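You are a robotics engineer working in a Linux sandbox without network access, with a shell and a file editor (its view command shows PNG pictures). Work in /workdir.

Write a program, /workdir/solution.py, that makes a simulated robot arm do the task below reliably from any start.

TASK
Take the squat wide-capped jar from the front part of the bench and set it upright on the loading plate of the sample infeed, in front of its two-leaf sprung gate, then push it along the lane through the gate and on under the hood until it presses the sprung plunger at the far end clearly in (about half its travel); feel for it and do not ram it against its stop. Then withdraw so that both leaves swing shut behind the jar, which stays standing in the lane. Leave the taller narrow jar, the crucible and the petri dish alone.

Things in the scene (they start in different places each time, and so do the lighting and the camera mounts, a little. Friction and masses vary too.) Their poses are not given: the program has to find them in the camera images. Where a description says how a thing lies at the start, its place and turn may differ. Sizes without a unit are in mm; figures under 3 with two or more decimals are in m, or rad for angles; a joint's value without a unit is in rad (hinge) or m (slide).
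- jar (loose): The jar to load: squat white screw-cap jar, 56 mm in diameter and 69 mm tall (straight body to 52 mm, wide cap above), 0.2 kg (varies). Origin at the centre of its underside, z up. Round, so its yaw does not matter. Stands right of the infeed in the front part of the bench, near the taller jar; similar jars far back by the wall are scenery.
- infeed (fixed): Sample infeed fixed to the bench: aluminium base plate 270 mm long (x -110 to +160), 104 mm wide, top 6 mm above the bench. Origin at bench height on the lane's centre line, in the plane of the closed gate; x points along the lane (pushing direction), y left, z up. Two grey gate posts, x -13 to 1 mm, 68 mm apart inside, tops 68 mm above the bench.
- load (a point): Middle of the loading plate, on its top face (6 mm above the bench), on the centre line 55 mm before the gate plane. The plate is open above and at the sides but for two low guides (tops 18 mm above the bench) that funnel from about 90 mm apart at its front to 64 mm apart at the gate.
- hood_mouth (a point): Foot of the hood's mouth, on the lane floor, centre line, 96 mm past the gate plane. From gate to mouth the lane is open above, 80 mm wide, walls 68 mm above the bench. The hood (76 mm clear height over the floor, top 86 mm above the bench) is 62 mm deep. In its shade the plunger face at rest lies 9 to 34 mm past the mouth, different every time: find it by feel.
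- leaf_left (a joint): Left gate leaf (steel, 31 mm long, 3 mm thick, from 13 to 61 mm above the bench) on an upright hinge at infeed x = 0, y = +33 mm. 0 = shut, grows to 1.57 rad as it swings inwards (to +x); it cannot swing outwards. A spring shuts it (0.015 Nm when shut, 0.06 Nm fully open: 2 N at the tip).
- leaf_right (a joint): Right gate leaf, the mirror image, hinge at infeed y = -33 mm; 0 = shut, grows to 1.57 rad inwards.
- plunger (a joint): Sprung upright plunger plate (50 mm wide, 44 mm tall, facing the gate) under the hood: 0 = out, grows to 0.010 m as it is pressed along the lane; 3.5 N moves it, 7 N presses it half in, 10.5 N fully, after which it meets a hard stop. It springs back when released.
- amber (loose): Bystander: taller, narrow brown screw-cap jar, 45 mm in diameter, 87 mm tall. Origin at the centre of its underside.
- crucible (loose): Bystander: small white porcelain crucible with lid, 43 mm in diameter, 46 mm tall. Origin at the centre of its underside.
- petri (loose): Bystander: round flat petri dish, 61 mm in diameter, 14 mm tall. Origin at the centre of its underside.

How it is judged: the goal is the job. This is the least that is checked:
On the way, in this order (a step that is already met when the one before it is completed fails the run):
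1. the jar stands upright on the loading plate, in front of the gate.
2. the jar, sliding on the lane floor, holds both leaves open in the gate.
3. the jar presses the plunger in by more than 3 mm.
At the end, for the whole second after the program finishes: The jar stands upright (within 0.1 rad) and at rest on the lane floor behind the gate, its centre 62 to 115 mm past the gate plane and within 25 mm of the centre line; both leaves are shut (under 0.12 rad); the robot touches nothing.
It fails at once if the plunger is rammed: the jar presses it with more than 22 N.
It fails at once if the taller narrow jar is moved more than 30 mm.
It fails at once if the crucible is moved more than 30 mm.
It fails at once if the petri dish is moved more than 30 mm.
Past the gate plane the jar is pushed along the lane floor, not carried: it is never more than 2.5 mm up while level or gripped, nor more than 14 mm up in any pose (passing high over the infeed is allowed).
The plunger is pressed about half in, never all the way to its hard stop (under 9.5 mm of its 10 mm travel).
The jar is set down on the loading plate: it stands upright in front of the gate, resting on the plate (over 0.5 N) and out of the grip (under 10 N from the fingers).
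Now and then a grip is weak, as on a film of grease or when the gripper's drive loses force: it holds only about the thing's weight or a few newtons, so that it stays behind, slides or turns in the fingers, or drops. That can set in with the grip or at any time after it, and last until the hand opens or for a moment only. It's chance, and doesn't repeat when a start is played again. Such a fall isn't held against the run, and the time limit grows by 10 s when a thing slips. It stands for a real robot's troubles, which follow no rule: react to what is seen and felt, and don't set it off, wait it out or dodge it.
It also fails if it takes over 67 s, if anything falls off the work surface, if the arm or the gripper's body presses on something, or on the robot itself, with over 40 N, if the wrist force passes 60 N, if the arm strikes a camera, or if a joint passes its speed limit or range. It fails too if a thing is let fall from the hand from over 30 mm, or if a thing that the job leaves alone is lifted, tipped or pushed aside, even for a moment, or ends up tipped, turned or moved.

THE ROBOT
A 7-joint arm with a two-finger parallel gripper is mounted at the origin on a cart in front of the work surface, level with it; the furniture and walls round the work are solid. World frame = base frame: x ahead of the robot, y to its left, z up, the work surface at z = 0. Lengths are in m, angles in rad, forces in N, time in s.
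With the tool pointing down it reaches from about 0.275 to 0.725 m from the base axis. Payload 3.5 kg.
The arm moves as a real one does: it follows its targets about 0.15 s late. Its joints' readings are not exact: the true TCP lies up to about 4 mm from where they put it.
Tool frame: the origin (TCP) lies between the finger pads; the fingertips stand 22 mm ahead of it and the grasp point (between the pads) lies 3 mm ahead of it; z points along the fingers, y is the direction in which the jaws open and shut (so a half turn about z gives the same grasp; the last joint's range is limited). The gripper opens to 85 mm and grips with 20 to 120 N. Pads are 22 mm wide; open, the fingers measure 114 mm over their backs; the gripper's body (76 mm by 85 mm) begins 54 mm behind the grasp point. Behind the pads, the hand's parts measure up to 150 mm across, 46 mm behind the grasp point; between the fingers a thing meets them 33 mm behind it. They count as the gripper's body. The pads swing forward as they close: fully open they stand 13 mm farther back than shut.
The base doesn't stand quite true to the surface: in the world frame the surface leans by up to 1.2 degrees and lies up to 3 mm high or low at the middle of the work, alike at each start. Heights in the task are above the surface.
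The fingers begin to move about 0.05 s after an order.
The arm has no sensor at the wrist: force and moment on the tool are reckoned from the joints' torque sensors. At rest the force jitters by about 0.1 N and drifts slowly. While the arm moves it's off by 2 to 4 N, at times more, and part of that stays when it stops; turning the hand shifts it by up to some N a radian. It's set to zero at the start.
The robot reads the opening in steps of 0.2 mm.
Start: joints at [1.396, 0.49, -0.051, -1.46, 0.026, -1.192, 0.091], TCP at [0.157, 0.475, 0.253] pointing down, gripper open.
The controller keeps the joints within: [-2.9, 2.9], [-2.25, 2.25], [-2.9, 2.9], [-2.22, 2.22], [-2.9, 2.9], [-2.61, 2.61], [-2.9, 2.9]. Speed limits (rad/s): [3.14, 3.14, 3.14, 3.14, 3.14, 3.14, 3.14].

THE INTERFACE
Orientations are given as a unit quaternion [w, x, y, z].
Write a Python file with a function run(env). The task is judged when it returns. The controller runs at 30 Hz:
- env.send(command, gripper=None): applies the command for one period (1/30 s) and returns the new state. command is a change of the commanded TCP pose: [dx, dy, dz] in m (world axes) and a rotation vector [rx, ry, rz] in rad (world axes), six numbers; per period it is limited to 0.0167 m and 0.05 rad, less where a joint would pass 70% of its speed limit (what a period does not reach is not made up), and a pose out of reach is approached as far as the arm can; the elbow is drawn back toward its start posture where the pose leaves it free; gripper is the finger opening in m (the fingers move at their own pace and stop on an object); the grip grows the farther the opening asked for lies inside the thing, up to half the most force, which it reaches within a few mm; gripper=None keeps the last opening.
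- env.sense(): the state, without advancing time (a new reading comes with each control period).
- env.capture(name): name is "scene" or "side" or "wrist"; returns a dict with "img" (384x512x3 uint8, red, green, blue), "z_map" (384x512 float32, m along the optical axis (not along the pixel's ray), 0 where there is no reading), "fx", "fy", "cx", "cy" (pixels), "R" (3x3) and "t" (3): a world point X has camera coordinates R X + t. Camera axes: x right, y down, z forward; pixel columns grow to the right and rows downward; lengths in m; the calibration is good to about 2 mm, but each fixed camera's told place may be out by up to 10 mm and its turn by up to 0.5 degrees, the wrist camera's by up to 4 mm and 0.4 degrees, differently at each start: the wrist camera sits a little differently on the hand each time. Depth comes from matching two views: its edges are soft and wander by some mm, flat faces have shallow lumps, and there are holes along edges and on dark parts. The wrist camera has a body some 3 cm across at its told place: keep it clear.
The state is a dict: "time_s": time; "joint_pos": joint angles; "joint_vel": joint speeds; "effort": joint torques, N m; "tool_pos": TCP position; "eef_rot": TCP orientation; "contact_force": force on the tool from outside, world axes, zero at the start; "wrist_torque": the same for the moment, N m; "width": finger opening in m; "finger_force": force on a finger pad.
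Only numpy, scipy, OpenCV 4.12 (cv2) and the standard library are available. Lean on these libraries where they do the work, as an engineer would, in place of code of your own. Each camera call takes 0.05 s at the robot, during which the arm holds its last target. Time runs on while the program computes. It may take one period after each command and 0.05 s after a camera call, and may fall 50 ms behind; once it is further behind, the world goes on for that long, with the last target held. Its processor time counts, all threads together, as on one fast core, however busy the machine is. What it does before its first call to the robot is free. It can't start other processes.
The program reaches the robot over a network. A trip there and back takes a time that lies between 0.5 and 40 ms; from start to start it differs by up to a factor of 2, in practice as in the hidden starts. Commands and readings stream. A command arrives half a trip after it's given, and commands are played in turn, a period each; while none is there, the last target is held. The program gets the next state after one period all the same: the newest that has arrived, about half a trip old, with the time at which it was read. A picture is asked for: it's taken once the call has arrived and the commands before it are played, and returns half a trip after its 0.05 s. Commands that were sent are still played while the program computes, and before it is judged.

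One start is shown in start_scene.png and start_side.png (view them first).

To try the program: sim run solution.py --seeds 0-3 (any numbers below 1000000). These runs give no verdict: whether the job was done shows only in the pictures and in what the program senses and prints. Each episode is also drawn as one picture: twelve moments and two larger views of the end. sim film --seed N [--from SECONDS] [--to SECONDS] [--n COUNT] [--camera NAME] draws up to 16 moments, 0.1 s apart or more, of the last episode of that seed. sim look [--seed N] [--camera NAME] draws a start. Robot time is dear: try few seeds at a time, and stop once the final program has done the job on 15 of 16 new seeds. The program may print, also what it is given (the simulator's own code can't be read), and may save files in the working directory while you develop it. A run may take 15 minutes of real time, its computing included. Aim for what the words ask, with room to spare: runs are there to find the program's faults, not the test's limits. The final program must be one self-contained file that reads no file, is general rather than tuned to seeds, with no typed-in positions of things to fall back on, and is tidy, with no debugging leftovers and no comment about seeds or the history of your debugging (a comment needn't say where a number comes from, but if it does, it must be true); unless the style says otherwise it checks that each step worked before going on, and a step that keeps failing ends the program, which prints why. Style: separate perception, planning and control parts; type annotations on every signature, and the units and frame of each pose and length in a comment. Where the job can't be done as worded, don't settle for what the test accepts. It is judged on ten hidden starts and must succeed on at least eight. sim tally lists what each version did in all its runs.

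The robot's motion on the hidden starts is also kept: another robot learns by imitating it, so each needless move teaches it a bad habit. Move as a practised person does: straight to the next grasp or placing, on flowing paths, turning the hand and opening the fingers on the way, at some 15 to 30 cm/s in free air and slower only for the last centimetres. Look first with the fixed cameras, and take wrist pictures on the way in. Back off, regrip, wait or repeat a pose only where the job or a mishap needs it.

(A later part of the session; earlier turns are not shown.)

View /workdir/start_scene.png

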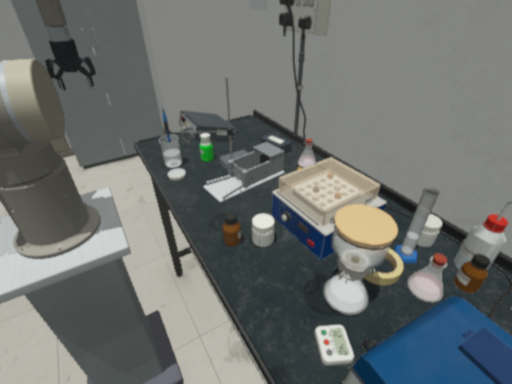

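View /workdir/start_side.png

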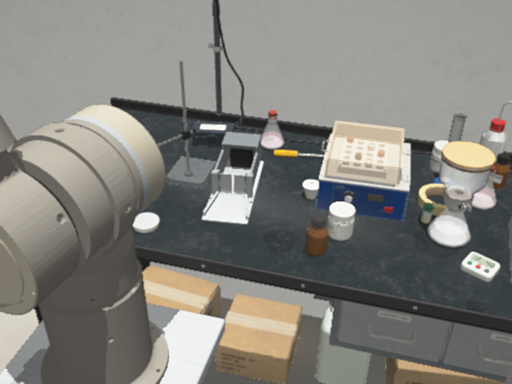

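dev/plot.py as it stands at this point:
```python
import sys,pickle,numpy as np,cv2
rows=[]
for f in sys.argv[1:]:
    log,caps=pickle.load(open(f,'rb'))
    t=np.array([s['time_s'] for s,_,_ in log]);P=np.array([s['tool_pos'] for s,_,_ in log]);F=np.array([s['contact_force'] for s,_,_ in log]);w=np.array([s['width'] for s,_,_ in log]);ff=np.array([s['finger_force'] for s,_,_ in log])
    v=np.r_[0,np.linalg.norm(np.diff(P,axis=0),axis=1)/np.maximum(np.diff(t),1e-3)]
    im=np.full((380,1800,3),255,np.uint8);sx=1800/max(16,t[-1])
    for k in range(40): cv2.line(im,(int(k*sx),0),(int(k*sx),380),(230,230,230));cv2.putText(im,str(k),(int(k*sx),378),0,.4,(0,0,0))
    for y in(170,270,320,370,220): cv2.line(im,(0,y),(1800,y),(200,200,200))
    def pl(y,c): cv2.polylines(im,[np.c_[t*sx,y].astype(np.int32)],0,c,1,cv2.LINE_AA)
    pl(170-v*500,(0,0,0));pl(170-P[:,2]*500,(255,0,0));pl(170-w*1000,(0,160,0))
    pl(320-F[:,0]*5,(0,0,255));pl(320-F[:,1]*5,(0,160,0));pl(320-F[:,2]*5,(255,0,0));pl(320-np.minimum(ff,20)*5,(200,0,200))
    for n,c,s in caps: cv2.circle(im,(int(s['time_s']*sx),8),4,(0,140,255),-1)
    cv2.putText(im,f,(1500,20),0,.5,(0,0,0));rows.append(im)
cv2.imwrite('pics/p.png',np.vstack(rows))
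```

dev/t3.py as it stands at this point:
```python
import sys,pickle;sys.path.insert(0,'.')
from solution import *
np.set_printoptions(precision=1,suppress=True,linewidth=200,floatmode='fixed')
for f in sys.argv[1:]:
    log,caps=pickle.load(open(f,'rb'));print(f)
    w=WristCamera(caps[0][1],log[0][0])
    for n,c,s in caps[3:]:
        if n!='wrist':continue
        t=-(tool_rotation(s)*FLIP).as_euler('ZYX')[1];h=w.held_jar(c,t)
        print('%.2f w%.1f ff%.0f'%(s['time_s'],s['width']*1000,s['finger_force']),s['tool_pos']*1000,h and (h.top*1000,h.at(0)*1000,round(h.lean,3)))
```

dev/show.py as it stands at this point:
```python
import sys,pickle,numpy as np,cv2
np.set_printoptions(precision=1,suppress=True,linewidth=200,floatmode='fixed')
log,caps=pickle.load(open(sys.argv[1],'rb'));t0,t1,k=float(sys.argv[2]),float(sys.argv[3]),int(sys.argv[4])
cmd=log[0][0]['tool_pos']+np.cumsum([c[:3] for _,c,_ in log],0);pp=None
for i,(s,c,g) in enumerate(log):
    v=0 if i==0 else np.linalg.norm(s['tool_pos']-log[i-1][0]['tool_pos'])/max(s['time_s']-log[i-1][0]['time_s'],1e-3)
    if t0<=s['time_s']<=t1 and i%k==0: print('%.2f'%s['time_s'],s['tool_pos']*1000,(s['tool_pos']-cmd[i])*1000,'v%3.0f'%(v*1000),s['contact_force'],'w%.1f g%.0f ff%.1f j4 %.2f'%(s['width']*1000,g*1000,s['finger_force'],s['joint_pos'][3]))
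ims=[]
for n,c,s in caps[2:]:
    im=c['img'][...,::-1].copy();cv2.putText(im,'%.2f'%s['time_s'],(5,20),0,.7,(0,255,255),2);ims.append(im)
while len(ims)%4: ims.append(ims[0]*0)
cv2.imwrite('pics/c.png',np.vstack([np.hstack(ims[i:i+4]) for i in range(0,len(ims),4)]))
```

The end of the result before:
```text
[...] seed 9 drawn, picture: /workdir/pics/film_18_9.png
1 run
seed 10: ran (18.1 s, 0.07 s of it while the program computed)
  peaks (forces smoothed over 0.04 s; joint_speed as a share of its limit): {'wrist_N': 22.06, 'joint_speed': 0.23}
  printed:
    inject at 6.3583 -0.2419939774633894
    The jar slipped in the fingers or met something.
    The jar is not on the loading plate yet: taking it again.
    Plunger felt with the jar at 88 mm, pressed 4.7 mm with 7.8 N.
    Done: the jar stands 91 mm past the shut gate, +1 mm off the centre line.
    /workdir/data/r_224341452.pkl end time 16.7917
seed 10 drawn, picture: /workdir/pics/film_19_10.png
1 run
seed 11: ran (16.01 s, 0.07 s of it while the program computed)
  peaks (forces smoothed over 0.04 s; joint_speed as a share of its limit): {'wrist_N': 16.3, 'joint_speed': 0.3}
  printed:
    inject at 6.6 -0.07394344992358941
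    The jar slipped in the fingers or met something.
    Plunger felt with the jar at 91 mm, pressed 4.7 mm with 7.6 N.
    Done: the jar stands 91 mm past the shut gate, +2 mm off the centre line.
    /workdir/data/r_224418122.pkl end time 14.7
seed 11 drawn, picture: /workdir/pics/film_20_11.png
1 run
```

```bash
cd /workdir; python3 dev/plot.py data/r_224260982.pkl data/r_224341452.pkl data/r_224418122.pkl; python3 dev/t3.py data/r_224260982.pkl data/r_224341452.pkl data/r_224418122.pkl; python3 dev/show.py data/r_224418122.pkl 6.5 8.2 1; python3 dev/show.py data/r_224341452.pkl 12.9 15.2 1
```

View /workdir/pics/p.png

```text
data/r_224260982.pkl
4.42 w76.0 ff0 [ 418.1 -471.3  166.7] None
6.06 w56.0 ff0 [ 408.8 -485.8   64.7] (array([-2.0, -0.3,  3.0]), array([ -1.6,  -1.5, -66.0]), 0.019)
6.33 w56.0 ff0 [ 405.1 -476.8   68.4] (array([-1.8,  0.4, -4.7]), array([ -1.2,  -0.2, -73.7]), 0.012)
7.33 w67.9 ff0 [ 405.3 -476.0   60.3] (array([-2.4, -0.1,  3.5]), array([ -1.8,  -1.0, -65.5]), 0.016)
9.61 w53.7 ff63 [ 400.9 -469.9   65.3] (array([-1.9, -0.1, 20.5]), array([ -1.9,  -0.8, -48.5]), 0.01)
10.88 w53.7 ff63 [ 362.9 -233.6   75.8] (array([-2.1, -0.0, 20.6]), array([ -1.9,  -0.6, -48.4]), 0.009)
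11.58 w53.7 ff63 [ 427.6 -121.4   76.3] (array([-2.2, -0.0, 20.6]), array([ -1.9,  -0.9, -48.4]), 0.013)
12.42 w67.9 ff0 [ 433.7 -113.1   54.8] (array([-1.5, -0.3, 21.8]), array([ -1.2,  -1.0, -47.2]), 0.011)
19.26 w12.1 ff0 [ 466.4 -114.9  144.7] None
data/r_224341452.pkl
4.33 w76.0 ff0 [ 404.2 -391.9  167.2] None
5.96 w53.5 ff63 [ 393.9 -409.4   61.5] (array([-2.0, -0.2, 21.9]), array([ -2.5,   0.4, -47.1]), 0.011)
6.92 w56.0 ff0 [ 365.3 -233.6   71.2] (array([ 5.4, -0.4, -6.1]), array([  4.7,  -1.3, -75.1]), 0.016)
7.22 w56.0 ff0 [ 369.4 -214.9   72.3] (array([ 4.9, -0.4, -7.2]), array([  4.9,  -0.2, -76.2]), 0.003)
7.42 w67.9 ff0 [ 368.8 -214.4   72.0] (array([ 5.7, -0.5, -6.9]), array([  5.7,  -0.3, -75.9]), 0.004)
9.56 w53.7 ff63 [ 470.3 -121.9   72.1] (array([-1.0, -0.2, 21.3]), array([ -1.0,   0.3, -47.7]), 0.008)
10.46 w67.9 ff0 [ 476.8 -124.3   49.1] (array([ 0.3, -0.5, 23.5]), array([ -0.2,  -0.2, -45.5]), 0.009)
16.79 w12.1 ff0 [ 510.4 -132.9  140.9] None
data/r_224418122.pkl
3.97 w76.0 ff0 [ 419.2 -334.2  167.8] None
5.57 w53.5 ff63 [ 417.5 -349.4   66.2] (array([-2.1, -0.1, 20.9]), array([ -1.5,  -0.4, -48.1]), 0.01)
6.30 w53.5 ff63 [ 412.4 -235.4   73.3] (array([-1.8, -0.1, 20.9]), array([ -1.6,  -0.7, -48.1]), 0.009)
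7.03 w56.0 ff1 [ 448.0 -124.0   73.7] (array([-7.7,  0.4,  6.1]), array([ -9.6,  -5.9, -62.6]), 0.095)
7.73 w56.0 ff0 [ 451.0 -118.7   73.5] (array([-6.2, -0.3, -0.2]), array([ -5.9,  -0.7, -69.1]), 0.008)
7.93 w67.9 ff0 [ 451.0 -118.7   73.4] (array([-6.4, -0.5, -0.1]), array([ -5.8,  -0.7, -69.1]), 0.008)
14.70 w12.1 ff0 [ 486.9 -115.2  142.0] None
6.50 [ 416.8 -209.6   74.0] [ -6.0 -27.4   4.3] v154 [-1.9 -0.3 -1.9] w53.5 g44 ff63.2 j4 -1.77
6.53 [ 418.3 -204.0   74.1] [ -6.5 -27.7   4.2] v176 [-1.8 -0.6 -1.3] w53.5 g44 ff63.2 j4 -1.78
6.57 [ 419.8 -198.1   74.1] [ -7.3 -27.8   4.2] v180 [-2.5  0.1 -1.7] w53.5 g44 ff63.2 j4 -1.78
6.60 [ 421.3 -192.2   74.2] [ -8.0 -27.8   4.1] v183 [-1.8  0.3 -1.2] w53.5 g44 ff63.2 j4 -1.78
6.63 [ 423.0 -186.3   74.3] [ -8.7 -27.7   4.1] v186 [-3.2  1.6 -2.2] w53.5 g56 ff63.2 j4 -1.79
6.67 [ 425.0 -180.2   74.5] [ -9.3 -27.5   4.2] v190 [-2.5 -0.0 -2.8] w53.5 g56 ff63.2 j4 -1.79
6.70 [ 427.3 -174.3   74.9] [ -9.6 -27.4   4.5] v191 [-2.0 -0.3 -2.2] w55.6 g56 ff0.0 j4 -1.79
6.73 [ 429.9 -168.6   75.7] [ -9.5 -27.3   5.2] v191 [-0.9  0.2 -0.5] w56.0 g56 ff0.0 j4 -1.79
6.77 [ 432.6 -162.9   76.3] [ -9.1 -26.6   5.7] v189 [-2.6 -1.8  0.2] w56.0 g56 ff1.4 j4 -1.79
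6.80 [ 435.0 -157.0   76.5] [ -8.7 -25.2   5.9] v190 [-1.8 -0.3 -0.3] w56.0 g56 ff0.0 j4 -1.79
6.83 [ 436.8 -151.0   76.4] [ -8.7 -22.9   6.1] v189 [-0.7  1.2 -1.0] w56.0 g56 ff0.5 j4 -1.79
6.87 [ 438.5 -145.1   76.2] [ -8.4 -20.3   7.0] v183 [-1.7  1.0 -1.1] w56.0 g56 ff0.9 j4 -1.79
6.90 [ 440.3 -139.6   76.0] [ -7.8 -17.4   8.3] v174 [-0.7  1.1 -1.2] w56.0 g56 ff0.7 j4 -1.79
6.93 [ 442.3 -134.7   75.8] [ -6.7 -14.6  10.2] v160 [-0.5  2.0 -1.5] w56.0 g56 ff0.8 j4 -1.79
6.97 [ 444.4 -130.5   75.4] [ -5.3 -11.8  12.2] v142 [-1.5  1.3 -0.3] w56.0 g56 ff0.8 j4 -1.79
7.07 [ 449.0 -121.3   72.3] [-0.7 -2.5  3.1] v107 [-1.4  1.8  1.2] w56.0 g56 ff0.0 j4 -1.79
7.10 [ 449.6 -119.4   70.9] [-0.1 -0.6  1.7] v 74 [-1.0  0.8  0.5] w56.0 g56 ff0.1 j4 -1.79
7.13 [ 449.5 -118.2   70.1] [-0.2  0.7  0.9] v 44 [-2.2  1.2  0.2] w56.0 g56 ff0.0 j4 -1.79
7.17 [ 449.6 -117.7   70.3] [-0.1  1.1  1.2] v 15 [-2.8  0.6  0.4] w56.0 g56 ff0.1 j4 -1.79
7.20 [ 450.2 -117.9   71.3] [0.5 0.9 2.1] v 33 [-2.5  0.8  1.4] w56.0 g56 ff0.0 j4 -1.79
7.23 [ 450.4 -118.3   71.9] [0.7 0.5 2.8] v 24 [-2.3  0.4  0.9] w56.0 g56 ff0.0 j4 -1.78
7.27 [ 450.3 -118.7   72.3] [0.7 0.1 3.1] v 17 [-2.1  1.1  0.5] w56.0 g56 ff0.0 j4 -1.78
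7.30 [ 450.3 -119.2   72.7] [ 0.6 -0.3  3.6] v 19 [-2.3  0.6  0.7] w56.0 g56 ff0.1 j4 -1.78
7.33 [ 450.5 -119.4   73.2] [ 0.8 -0.6  4.1] v 18 [-2.0  0.8  1.0] w56.0 g56 ff0.1 j4 -1.78
7.37 [ 450.9 -119.6   73.6] [ 1.2 -0.7  4.5] v 16 [-1.4  0.6  0.6] w56.0 g56 ff0.1 j4 -1.78
7.40 [ 451.1 -119.5   73.8] [ 1.5 -0.7  4.6] v  9 [-1.6  0.5  1.1] w56.0 g56 ff0.0 j4 -1.78
7.43 [ 451.4 -119.4   73.9] [ 1.7 -0.6  4.7] v  9 [-1.9 -0.2  0.9] w56.0 g56 ff0.0 j4 -1.78
7.47 [ 451.7 -119.2   73.9] [ 2.1 -0.4  4.8] v 13 [-1.4 -0.2  1.2] w56.0 g56 ff0.0 j4 -1.78
7.50 [ 451.9 -118.9   73.9] [ 2.2 -0.1  4.8] v  9 [-1.1 -0.0  1.1] w56.0 g56 ff0.0 j4 -1.79
7.53 [ 451.7 -118.7   73.8] [2.0 0.1 4.7] v  9 [-1.5 -0.1  0.9] w56.0 g56 ff0.0 j4 -1.79
7.57 [ 451.5 -118.7   73.7] [1.8 0.1 4.6] v  7 [-1.5 -0.3  1.1] w56.0 g56 ff0.0 j4 -1.79
7.60 [ 451.3 -118.7   73.6] [1.7 0.1 4.5] v  6 [-1.3 -0.6  0.8] w56.0 g56 ff0.0 j4 -1.79
7.63 [ 451.2 -118.7   73.5] [1.5 0.1 4.4] v  5 [-1.5 -0.6  1.2] w56.0 g56 ff0.0 j4 -1.79
7.67 [ 451.1 -118.7   73.5] [1.4 0.1 4.4] v  3 [-1.2 -0.3  1.0] w56.0 g56 ff0.0 j4 -1.79
7.77 [ 451.0 -118.7   73.5] [1.4 0.1 4.3] v  1 [-1.2 -0.6  1.0] w56.0 g68 ff0.0 j4 -1.79
7.80 [ 451.1 -118.7   73.5] [1.4 0.1 4.3] v  1 [-1.1 -0.6  0.9] w56.0 g68 ff0.0 j4 -1.79
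7.83 [ 451.1 -118.7   73.4] [1.4 0.2 4.3] v  1 [-1.0 -0.5  1.1] w59.5 g68 ff0.0 j4 -1.79
7.87 [ 451.1 -118.7   73.4] [1.4 0.2 4.3] v  0 [-1.0 -0.4  0.8] w64.2 g68 ff0.0 j4 -1.79
7.97 [ 451.0 -118.7   73.4] [2.1 0.2 4.6] v  1 [-1.1 -0.5  0.8] w68.1 g68 ff0.0 j4 -1.79
8.00 [ 451.0 -118.7   73.4] [2.8 0.3 4.9] v  2 [-1.2 -0.6  0.9] w68.1 g68 ff0.0 j4 -1.80
8.03 [ 451.0 -118.6   73.4] [4.3 0.5 5.5] v  2 [-1.1 -0.5  0.9] w68.1 g68 ff0.0 j4 -1.80
8.07 [ 450.9 -118.6   73.3] [6.5 0.7 6.3] v  4 [-0.9 -0.4  1.0] w68.1 g68 ff0.0 j4 -1.80
8.10 [ 450.5 -118.7   73.1] [9.1 0.9 7.4] v 12 [-0.2 -0.4  1.4] w68.1 g68 ff0.0 j4 -1.80
8.13 [ 449.9 -118.8   72.7] [12.0  1.1  8.6] v 23 [ 0.2 -1.2  0.9] w68.1 g68 ff0.0 j4 -1.80
8.17 [ 448.6 -119.0   72.2] [15.1  1.3  9.8] v 41 [ 0.6 -0.8  1.3] w68.1 g68 ff0.0 j4 -1.81
8.20 [ 446.8 -119.4   71.4] [18.1  1.4 11.1] v 62 [ 0.4 -0.2  0.6] w68.1 g68 ff0.0 j4 -1.81
12.93 [ 551.5 -135.1   49.1] [-3.8  0.9  3.5] v 75 [-0.3  1.2  0.8] w12.1 g12 ff1.3 j4 -1.53
12.96 [ 553.3 -135.3   49.2] [-2.5  0.8  3.7] v 55 [-0.7  0.9  0.9] w12.1 g12 ff1.3 j4 -1.52
12.99 [ 554.5 -135.4   49.3] [-1.9  0.7  3.8] v 34 [-1.4  0.9  0.7] w12.1 g12 ff1.3 j4 -1.52
13.03 [ 555.1 -135.5   49.4] [-1.8  0.7  3.8] v 21 [-1.6  0.9  0.4] w12.1 g12 ff1.3 j4 -1.52
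13.06 [ 555.6 -135.6   49.4] [-1.8  0.6  3.9] v 15 [-1.9  1.3  0.0] w12.1 g12 ff1.3 j4 -1.52
13.09 [ 556.1 -135.7   49.5] [-1.9  0.6  3.9] v 14 [-2.0  1.7  0.2] w12.1 g12 ff1.3 j4 -1.52
13.12 [ 556.6 -135.8   49.5] [-1.9  0.5  4.0] v 17 [-2.0  1.7  0.6] w12.1 g12 ff1.3 j4 -1.51
13.16 [ 557.2 -135.9   49.6] [-1.8  0.5  4.1] v 19 [-1.7  1.9  0.6] w12.1 g12 ff1.3 j4 -1.51
13.19 [ 557.9 -135.9   49.7] [-1.7  0.5  4.2] v 20 [-1.8  1.4  0.9] w12.1 g12 ff1.3 j4 -1.51
13.22 [ 558.5 -136.0   49.7] [-1.5  0.5  4.2] v 20 [-2.2  1.3  1.4] w12.1 g12 ff1.3 j4 -1.51
13.26 [ 559.2 -136.0   49.8] [-1.4  0.6  4.3] v 19 [-1.7  1.4  0.8] w12.1 g12 ff1.3 j4 -1.51
13.29 [ 559.8 -136.1   49.8] [-1.4  0.6  4.3] v 18 [-2.0  1.3  0.5] w12.1 g12 ff1.3 j4 -1.51
13.32 [ 560.4 -136.2   49.8] [-1.3  0.6  4.3] v 17 [-2.1  1.4  0.0] w12.1 g12 ff1.3 j4 -1.50
13.36 [ 560.9 -136.2   49.8] [-1.3  0.5  4.3] v 17 [-1.8  1.3 -0.1] w12.1 g12 ff1.3 j4 -1.50
13.39 [ 561.4 -136.3   49.8] [-1.3  0.5  4.3] v 16 [-1.8  1.3 -0.2] w12.1 g12 ff1.3 j4 -1.50
13.43 [ 561.9 -136.3   49.7] [-1.4  0.5  4.2] v 14 [-2.3  1.7 -0.3] w12.1 g12 ff1.5 j4 -1.50
13.46 [ 562.4 -136.4   49.7] [-1.4  0.5  4.2] v 15 [-2.0  1.6  0.1] w12.1 g12 ff1.4 j4 -1.50
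13.49 [ 562.9 -136.5   49.7] [-1.4  0.6  4.2] v 16 [-1.6  1.8  0.7] w12.1 g12 ff1.4 j4 -1.50
13.53 [ 563.5 -136.5   49.7] [-1.4  0.6  4.2] v 16 [-1.7  2.2  0.8] w12.1 g12 ff1.4 j4 -1.49
13.56 [ 564.2 -136.5   49.7] [-1.2  0.7  4.2] v 23 [-0.8  3.1  1.1] w12.1 g12 ff0.7 j4 -1.49
13.59 [ 565.2 -136.5   49.8] [-0.7  0.6  4.3] v 30 [0.3 1.0 0.6] w12.1 g12 ff0.1 j4 -1.49
13.62 [ 566.0 -136.6   49.9] [-0.5  0.6  4.4] v 23 [0.3 1.4 0.6] w12.1 g12 ff0.1 j4 -1.49
13.66 [ 566.5 -136.8   50.0] [-0.5  0.5  4.5] v 17 [0.0 1.1 0.6] w12.1 g12 ff0.1 j4 -1.49
13.69 [ 566.9 -136.9   49.9] [-0.6  0.5  4.4] v 13 [-0.1  1.3  0.6] w12.1 g12 ff0.1 j4 -1.49
13.72 [ 567.3 -137.0   49.9] [-0.8  0.5  4.4] v 11 [-0.3  1.4  0.8] w12.1 g12 ff0.1 j4 -1.48
13.76 [ 567.7 -137.0   49.8] [-0.9  0.5  4.3] v 13 [-0.2  1.2  0.9] w12.1 g12 ff0.2 j4 -1.48
13.79 [ 568.2 -137.1   49.8] [-0.9  0.5  4.3] v 14 [0.1 1.1 1.1] w12.1 g12 ff0.2 j4 -1.48
13.82 [ 568.6 -137.1   49.8] [-1.0  0.5  4.3] v 14 [0.2 0.7 1.4] w12.1 g12 ff0.2 j4 -1.48
13.86 [ 569.1 -137.2   49.8] [-1.0  0.5  4.3] v 15 [0.1 0.7 1.1] w12.1 g12 ff0.2 j4 -1.48
13.89 [ 569.6 -137.3   49.7] [-1.0  0.5  4.3] v 15 [0.5 1.1 1.1] w12.1 g12 ff0.2 j4 -1.48
13.93 [ 570.2 -137.3   49.7] [-1.1  0.5  4.3] v 15 [0.5 0.9 1.4] w12.1 g12 ff0.2 j4 -1.48
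13.96 [ 570.7 -137.4   49.7] [-1.1  0.5  4.2] v 16 [0.8 0.6 1.4] w12.1 g12 ff0.2 j4 -1.47
13.99 [ 571.2 -137.4   49.7] [-1.1  0.5  4.2] v 15 [0.5 0.5 1.6] w12.1 g12 ff0.2 j4 -1.47
14.03 [ 571.7 -137.5   49.7] [-1.1  0.5  4.2] v 15 [0.7 0.7 1.4] w12.1 g12 ff0.2 j4 -1.47
14.06 [ 572.2 -137.5   49.7] [-1.1  0.5  4.2] v 15 [0.3 0.8 1.5] w12.1 g12 ff0.2 j4 -1.47
14.09 [ 572.7 -137.6   49.7] [-1.1  0.5  4.2] v 16 [0.6 1.2 1.2] w12.1 g12 ff0.2 j4 -1.47
14.12 [ 573.2 -137.7   49.7] [-1.2  0.5  4.2] v 16 [0.6 0.8 1.3] w12.1 g12 ff0.2 j4 -1.47
14.16 [ 573.8 -137.7   49.7] [-1.2  0.5  4.2] v 16 [0.6 1.1 0.8] w12.1 g12 ff0.2 j4 -1.46
14.19 [ 574.3 -137.8   49.7] [-1.2  0.5  4.2] v 16 [0.6 1.4 0.8] w12.1 g12 ff0.2 j4 -1.46
14.22 [ 574.8 -137.8   49.7] [-1.2  0.5  4.2] v 16 [0.8 1.2 0.8] w12.1 g12 ff0.2 j4 -1.46
14.26 [ 575.3 -137.9   49.6] [-1.2  0.5  4.2] v 16 [0.3 1.7 0.5] w12.1 g12 ff0.2 j4 -1.46
14.29 [ 575.8 -138.0   49.6] [-1.2  0.5  4.2] v 16 [-0.3  2.0  0.4] w12.1 g12 ff0.2 j4 -1.46
14.32 [ 576.4 -138.0   49.6] [-1.2  0.5  4.2] v 16 [-0.5  2.6  0.4] w12.1 g12 ff0.2 j4 -1.46
14.36 [ 576.9 -138.1   49.6] [-1.2  0.5  4.2] v 16 [-0.5  2.3  0.5] w12.1 g12 ff0.2 j4 -1.46
14.39 [ 577.4 -138.1   49.6] [-1.2  0.5  4.2] v 16 [-0.4  2.0  0.4] w12.1 g12 ff0.2 j4 -1.45
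14.43 [ 577.9 -138.2   49.6] [-1.2  0.5  4.2] v 16 [-0.7  1.9  0.1] w12.1 g12 ff0.2 j4 -1.45
14.46 [ 578.3 -138.2   49.6] [-1.4  0.5  4.1] v 11 [-2.0  1.8  0.6] w12.1 g12 ff0.9 j4 -1.45
14.49 [ 578.5 -138.3   49.5] [-1.8  0.5  4.1] v  6 [-3.4  1.9  2.0] w12.1 g12 ff1.5 j4 -1.45
14.53 [ 578.7 -138.4   49.5] [-2.1  0.5  4.0] v  6 [-4.6  2.2  3.4] w12.1 g12 ff2.1 j4 -1.45
14.56 [ 579.0 -138.5   49.4] [-2.3  0.4  4.0] v 11 [-5.2  2.2  3.8] w12.1 g12 ff2.3 j4 -1.45
14.59 [ 579.5 -138.7   49.5] [-2.3  0.3  4.0] v 16 [-5.0  2.0  3.5] w12.1 g12 ff2.4 j4 -1.45
14.62 [ 580.1 -138.8   49.5] [-2.3  0.3  4.0] v 17 [-5.6  2.5  3.4] w12.1 g12 ff2.6 j4 -1.44
14.66 [ 580.6 -138.8   49.4] [-2.2  0.3  4.0] v 17 [-5.9  2.5  3.7] w12.1 g12 ff2.8 j4 -1.44
14.69 [ 581.1 -138.8   49.4] [-2.3  0.3  4.0] v 16 [-6.3  3.0  4.2] w12.1 g12 ff3.0 j4 -1.44
14.72 [ 581.6 -138.9   49.4] [-1.8  0.3  4.0] v 13 [-6.8  3.0  4.7] w12.1 g12 ff3.2 j4 -1.44
14.76 [ 582.0 -138.9   49.4] [-1.4  0.2  4.0] v 13 [-7.4  3.2  4.9] w12.1 g12 ff3.3 j4 -1.44
14.79 [ 582.4 -139.0   49.4] [-1.0  0.2  4.0] v 13 [-7.4  3.6  4.9] w12.1 g12 ff3.5 j4 -1.44
14.82 [ 582.8 -139.1   49.4] [-0.6  0.1  3.9] v 10 [-7.5  3.5  5.2] w12.1 g12 ff3.6 j4 -1.43
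14.86 [ 583.0 -139.1   49.4] [-0.4  0.0  3.9] v  7 [-7.3  3.2  5.1] w12.1 g12 ff3.7 j4 -1.43
14.89 [ 583.1 -139.2   49.4] [-0.3  0.0  3.9] v  4 [-7.5  3.0  5.3] w12.1 g12 ff3.7 j4 -1.43
14.93 [ 583.2 -139.2   49.4] [ 0.2 -0.1  3.9] v  2 [-7.6  3.3  5.5] w12.1 g12 ff3.7 j4 -1.43
14.96 [ 583.2 -139.2   49.3] [ 0.8 -0.1  3.9] v  2 [-7.9  3.4  5.9] w12.1 g12 ff3.8 j4 -1.43
14.99 [ 583.3 -139.2   49.3] [ 1.8 -0.3  3.9] v  2 [-7.8  3.4  6.1] w12.1 g12 ff3.9 j4 -1.43
15.03 [ 583.3 -139.3   49.3] [ 2.8 -0.4  3.8] v  1 [-7.9  3.4  6.3] w12.1 g12 ff3.9 j4 -1.43
15.06 [ 583.3 -139.3   49.3] [ 3.8 -0.5  3.8] v  1 [-7.6  3.4  6.5] w12.1 g12 ff3.9 j4 -1.43
15.09 [ 583.2 -139.2   49.2] [ 4.7 -0.6  3.7] v  5 [-5.2  3.1  5.4] w12.1 g12 ff3.0 j4 -1.43
15.12 [ 582.9 -139.2   48.9] [ 5.3 -0.6  3.4] v 13 [-4.4  2.6  4.4] w12.1 g12 ff2.8 j4 -1.44
15.16 [ 582.2 -139.1   48.7] [ 5.6 -0.6  3.2] v 23 [-4.2  2.7  4.2] w12.1 g12 ff2.6 j4 -1.44
15.19 [ 581.4 -139.0   48.6] [ 5.8 -0.7  3.1] v 23 [-3.8  2.6  3.8] w12.1 g12 ff2.4 j4 -1.44
```

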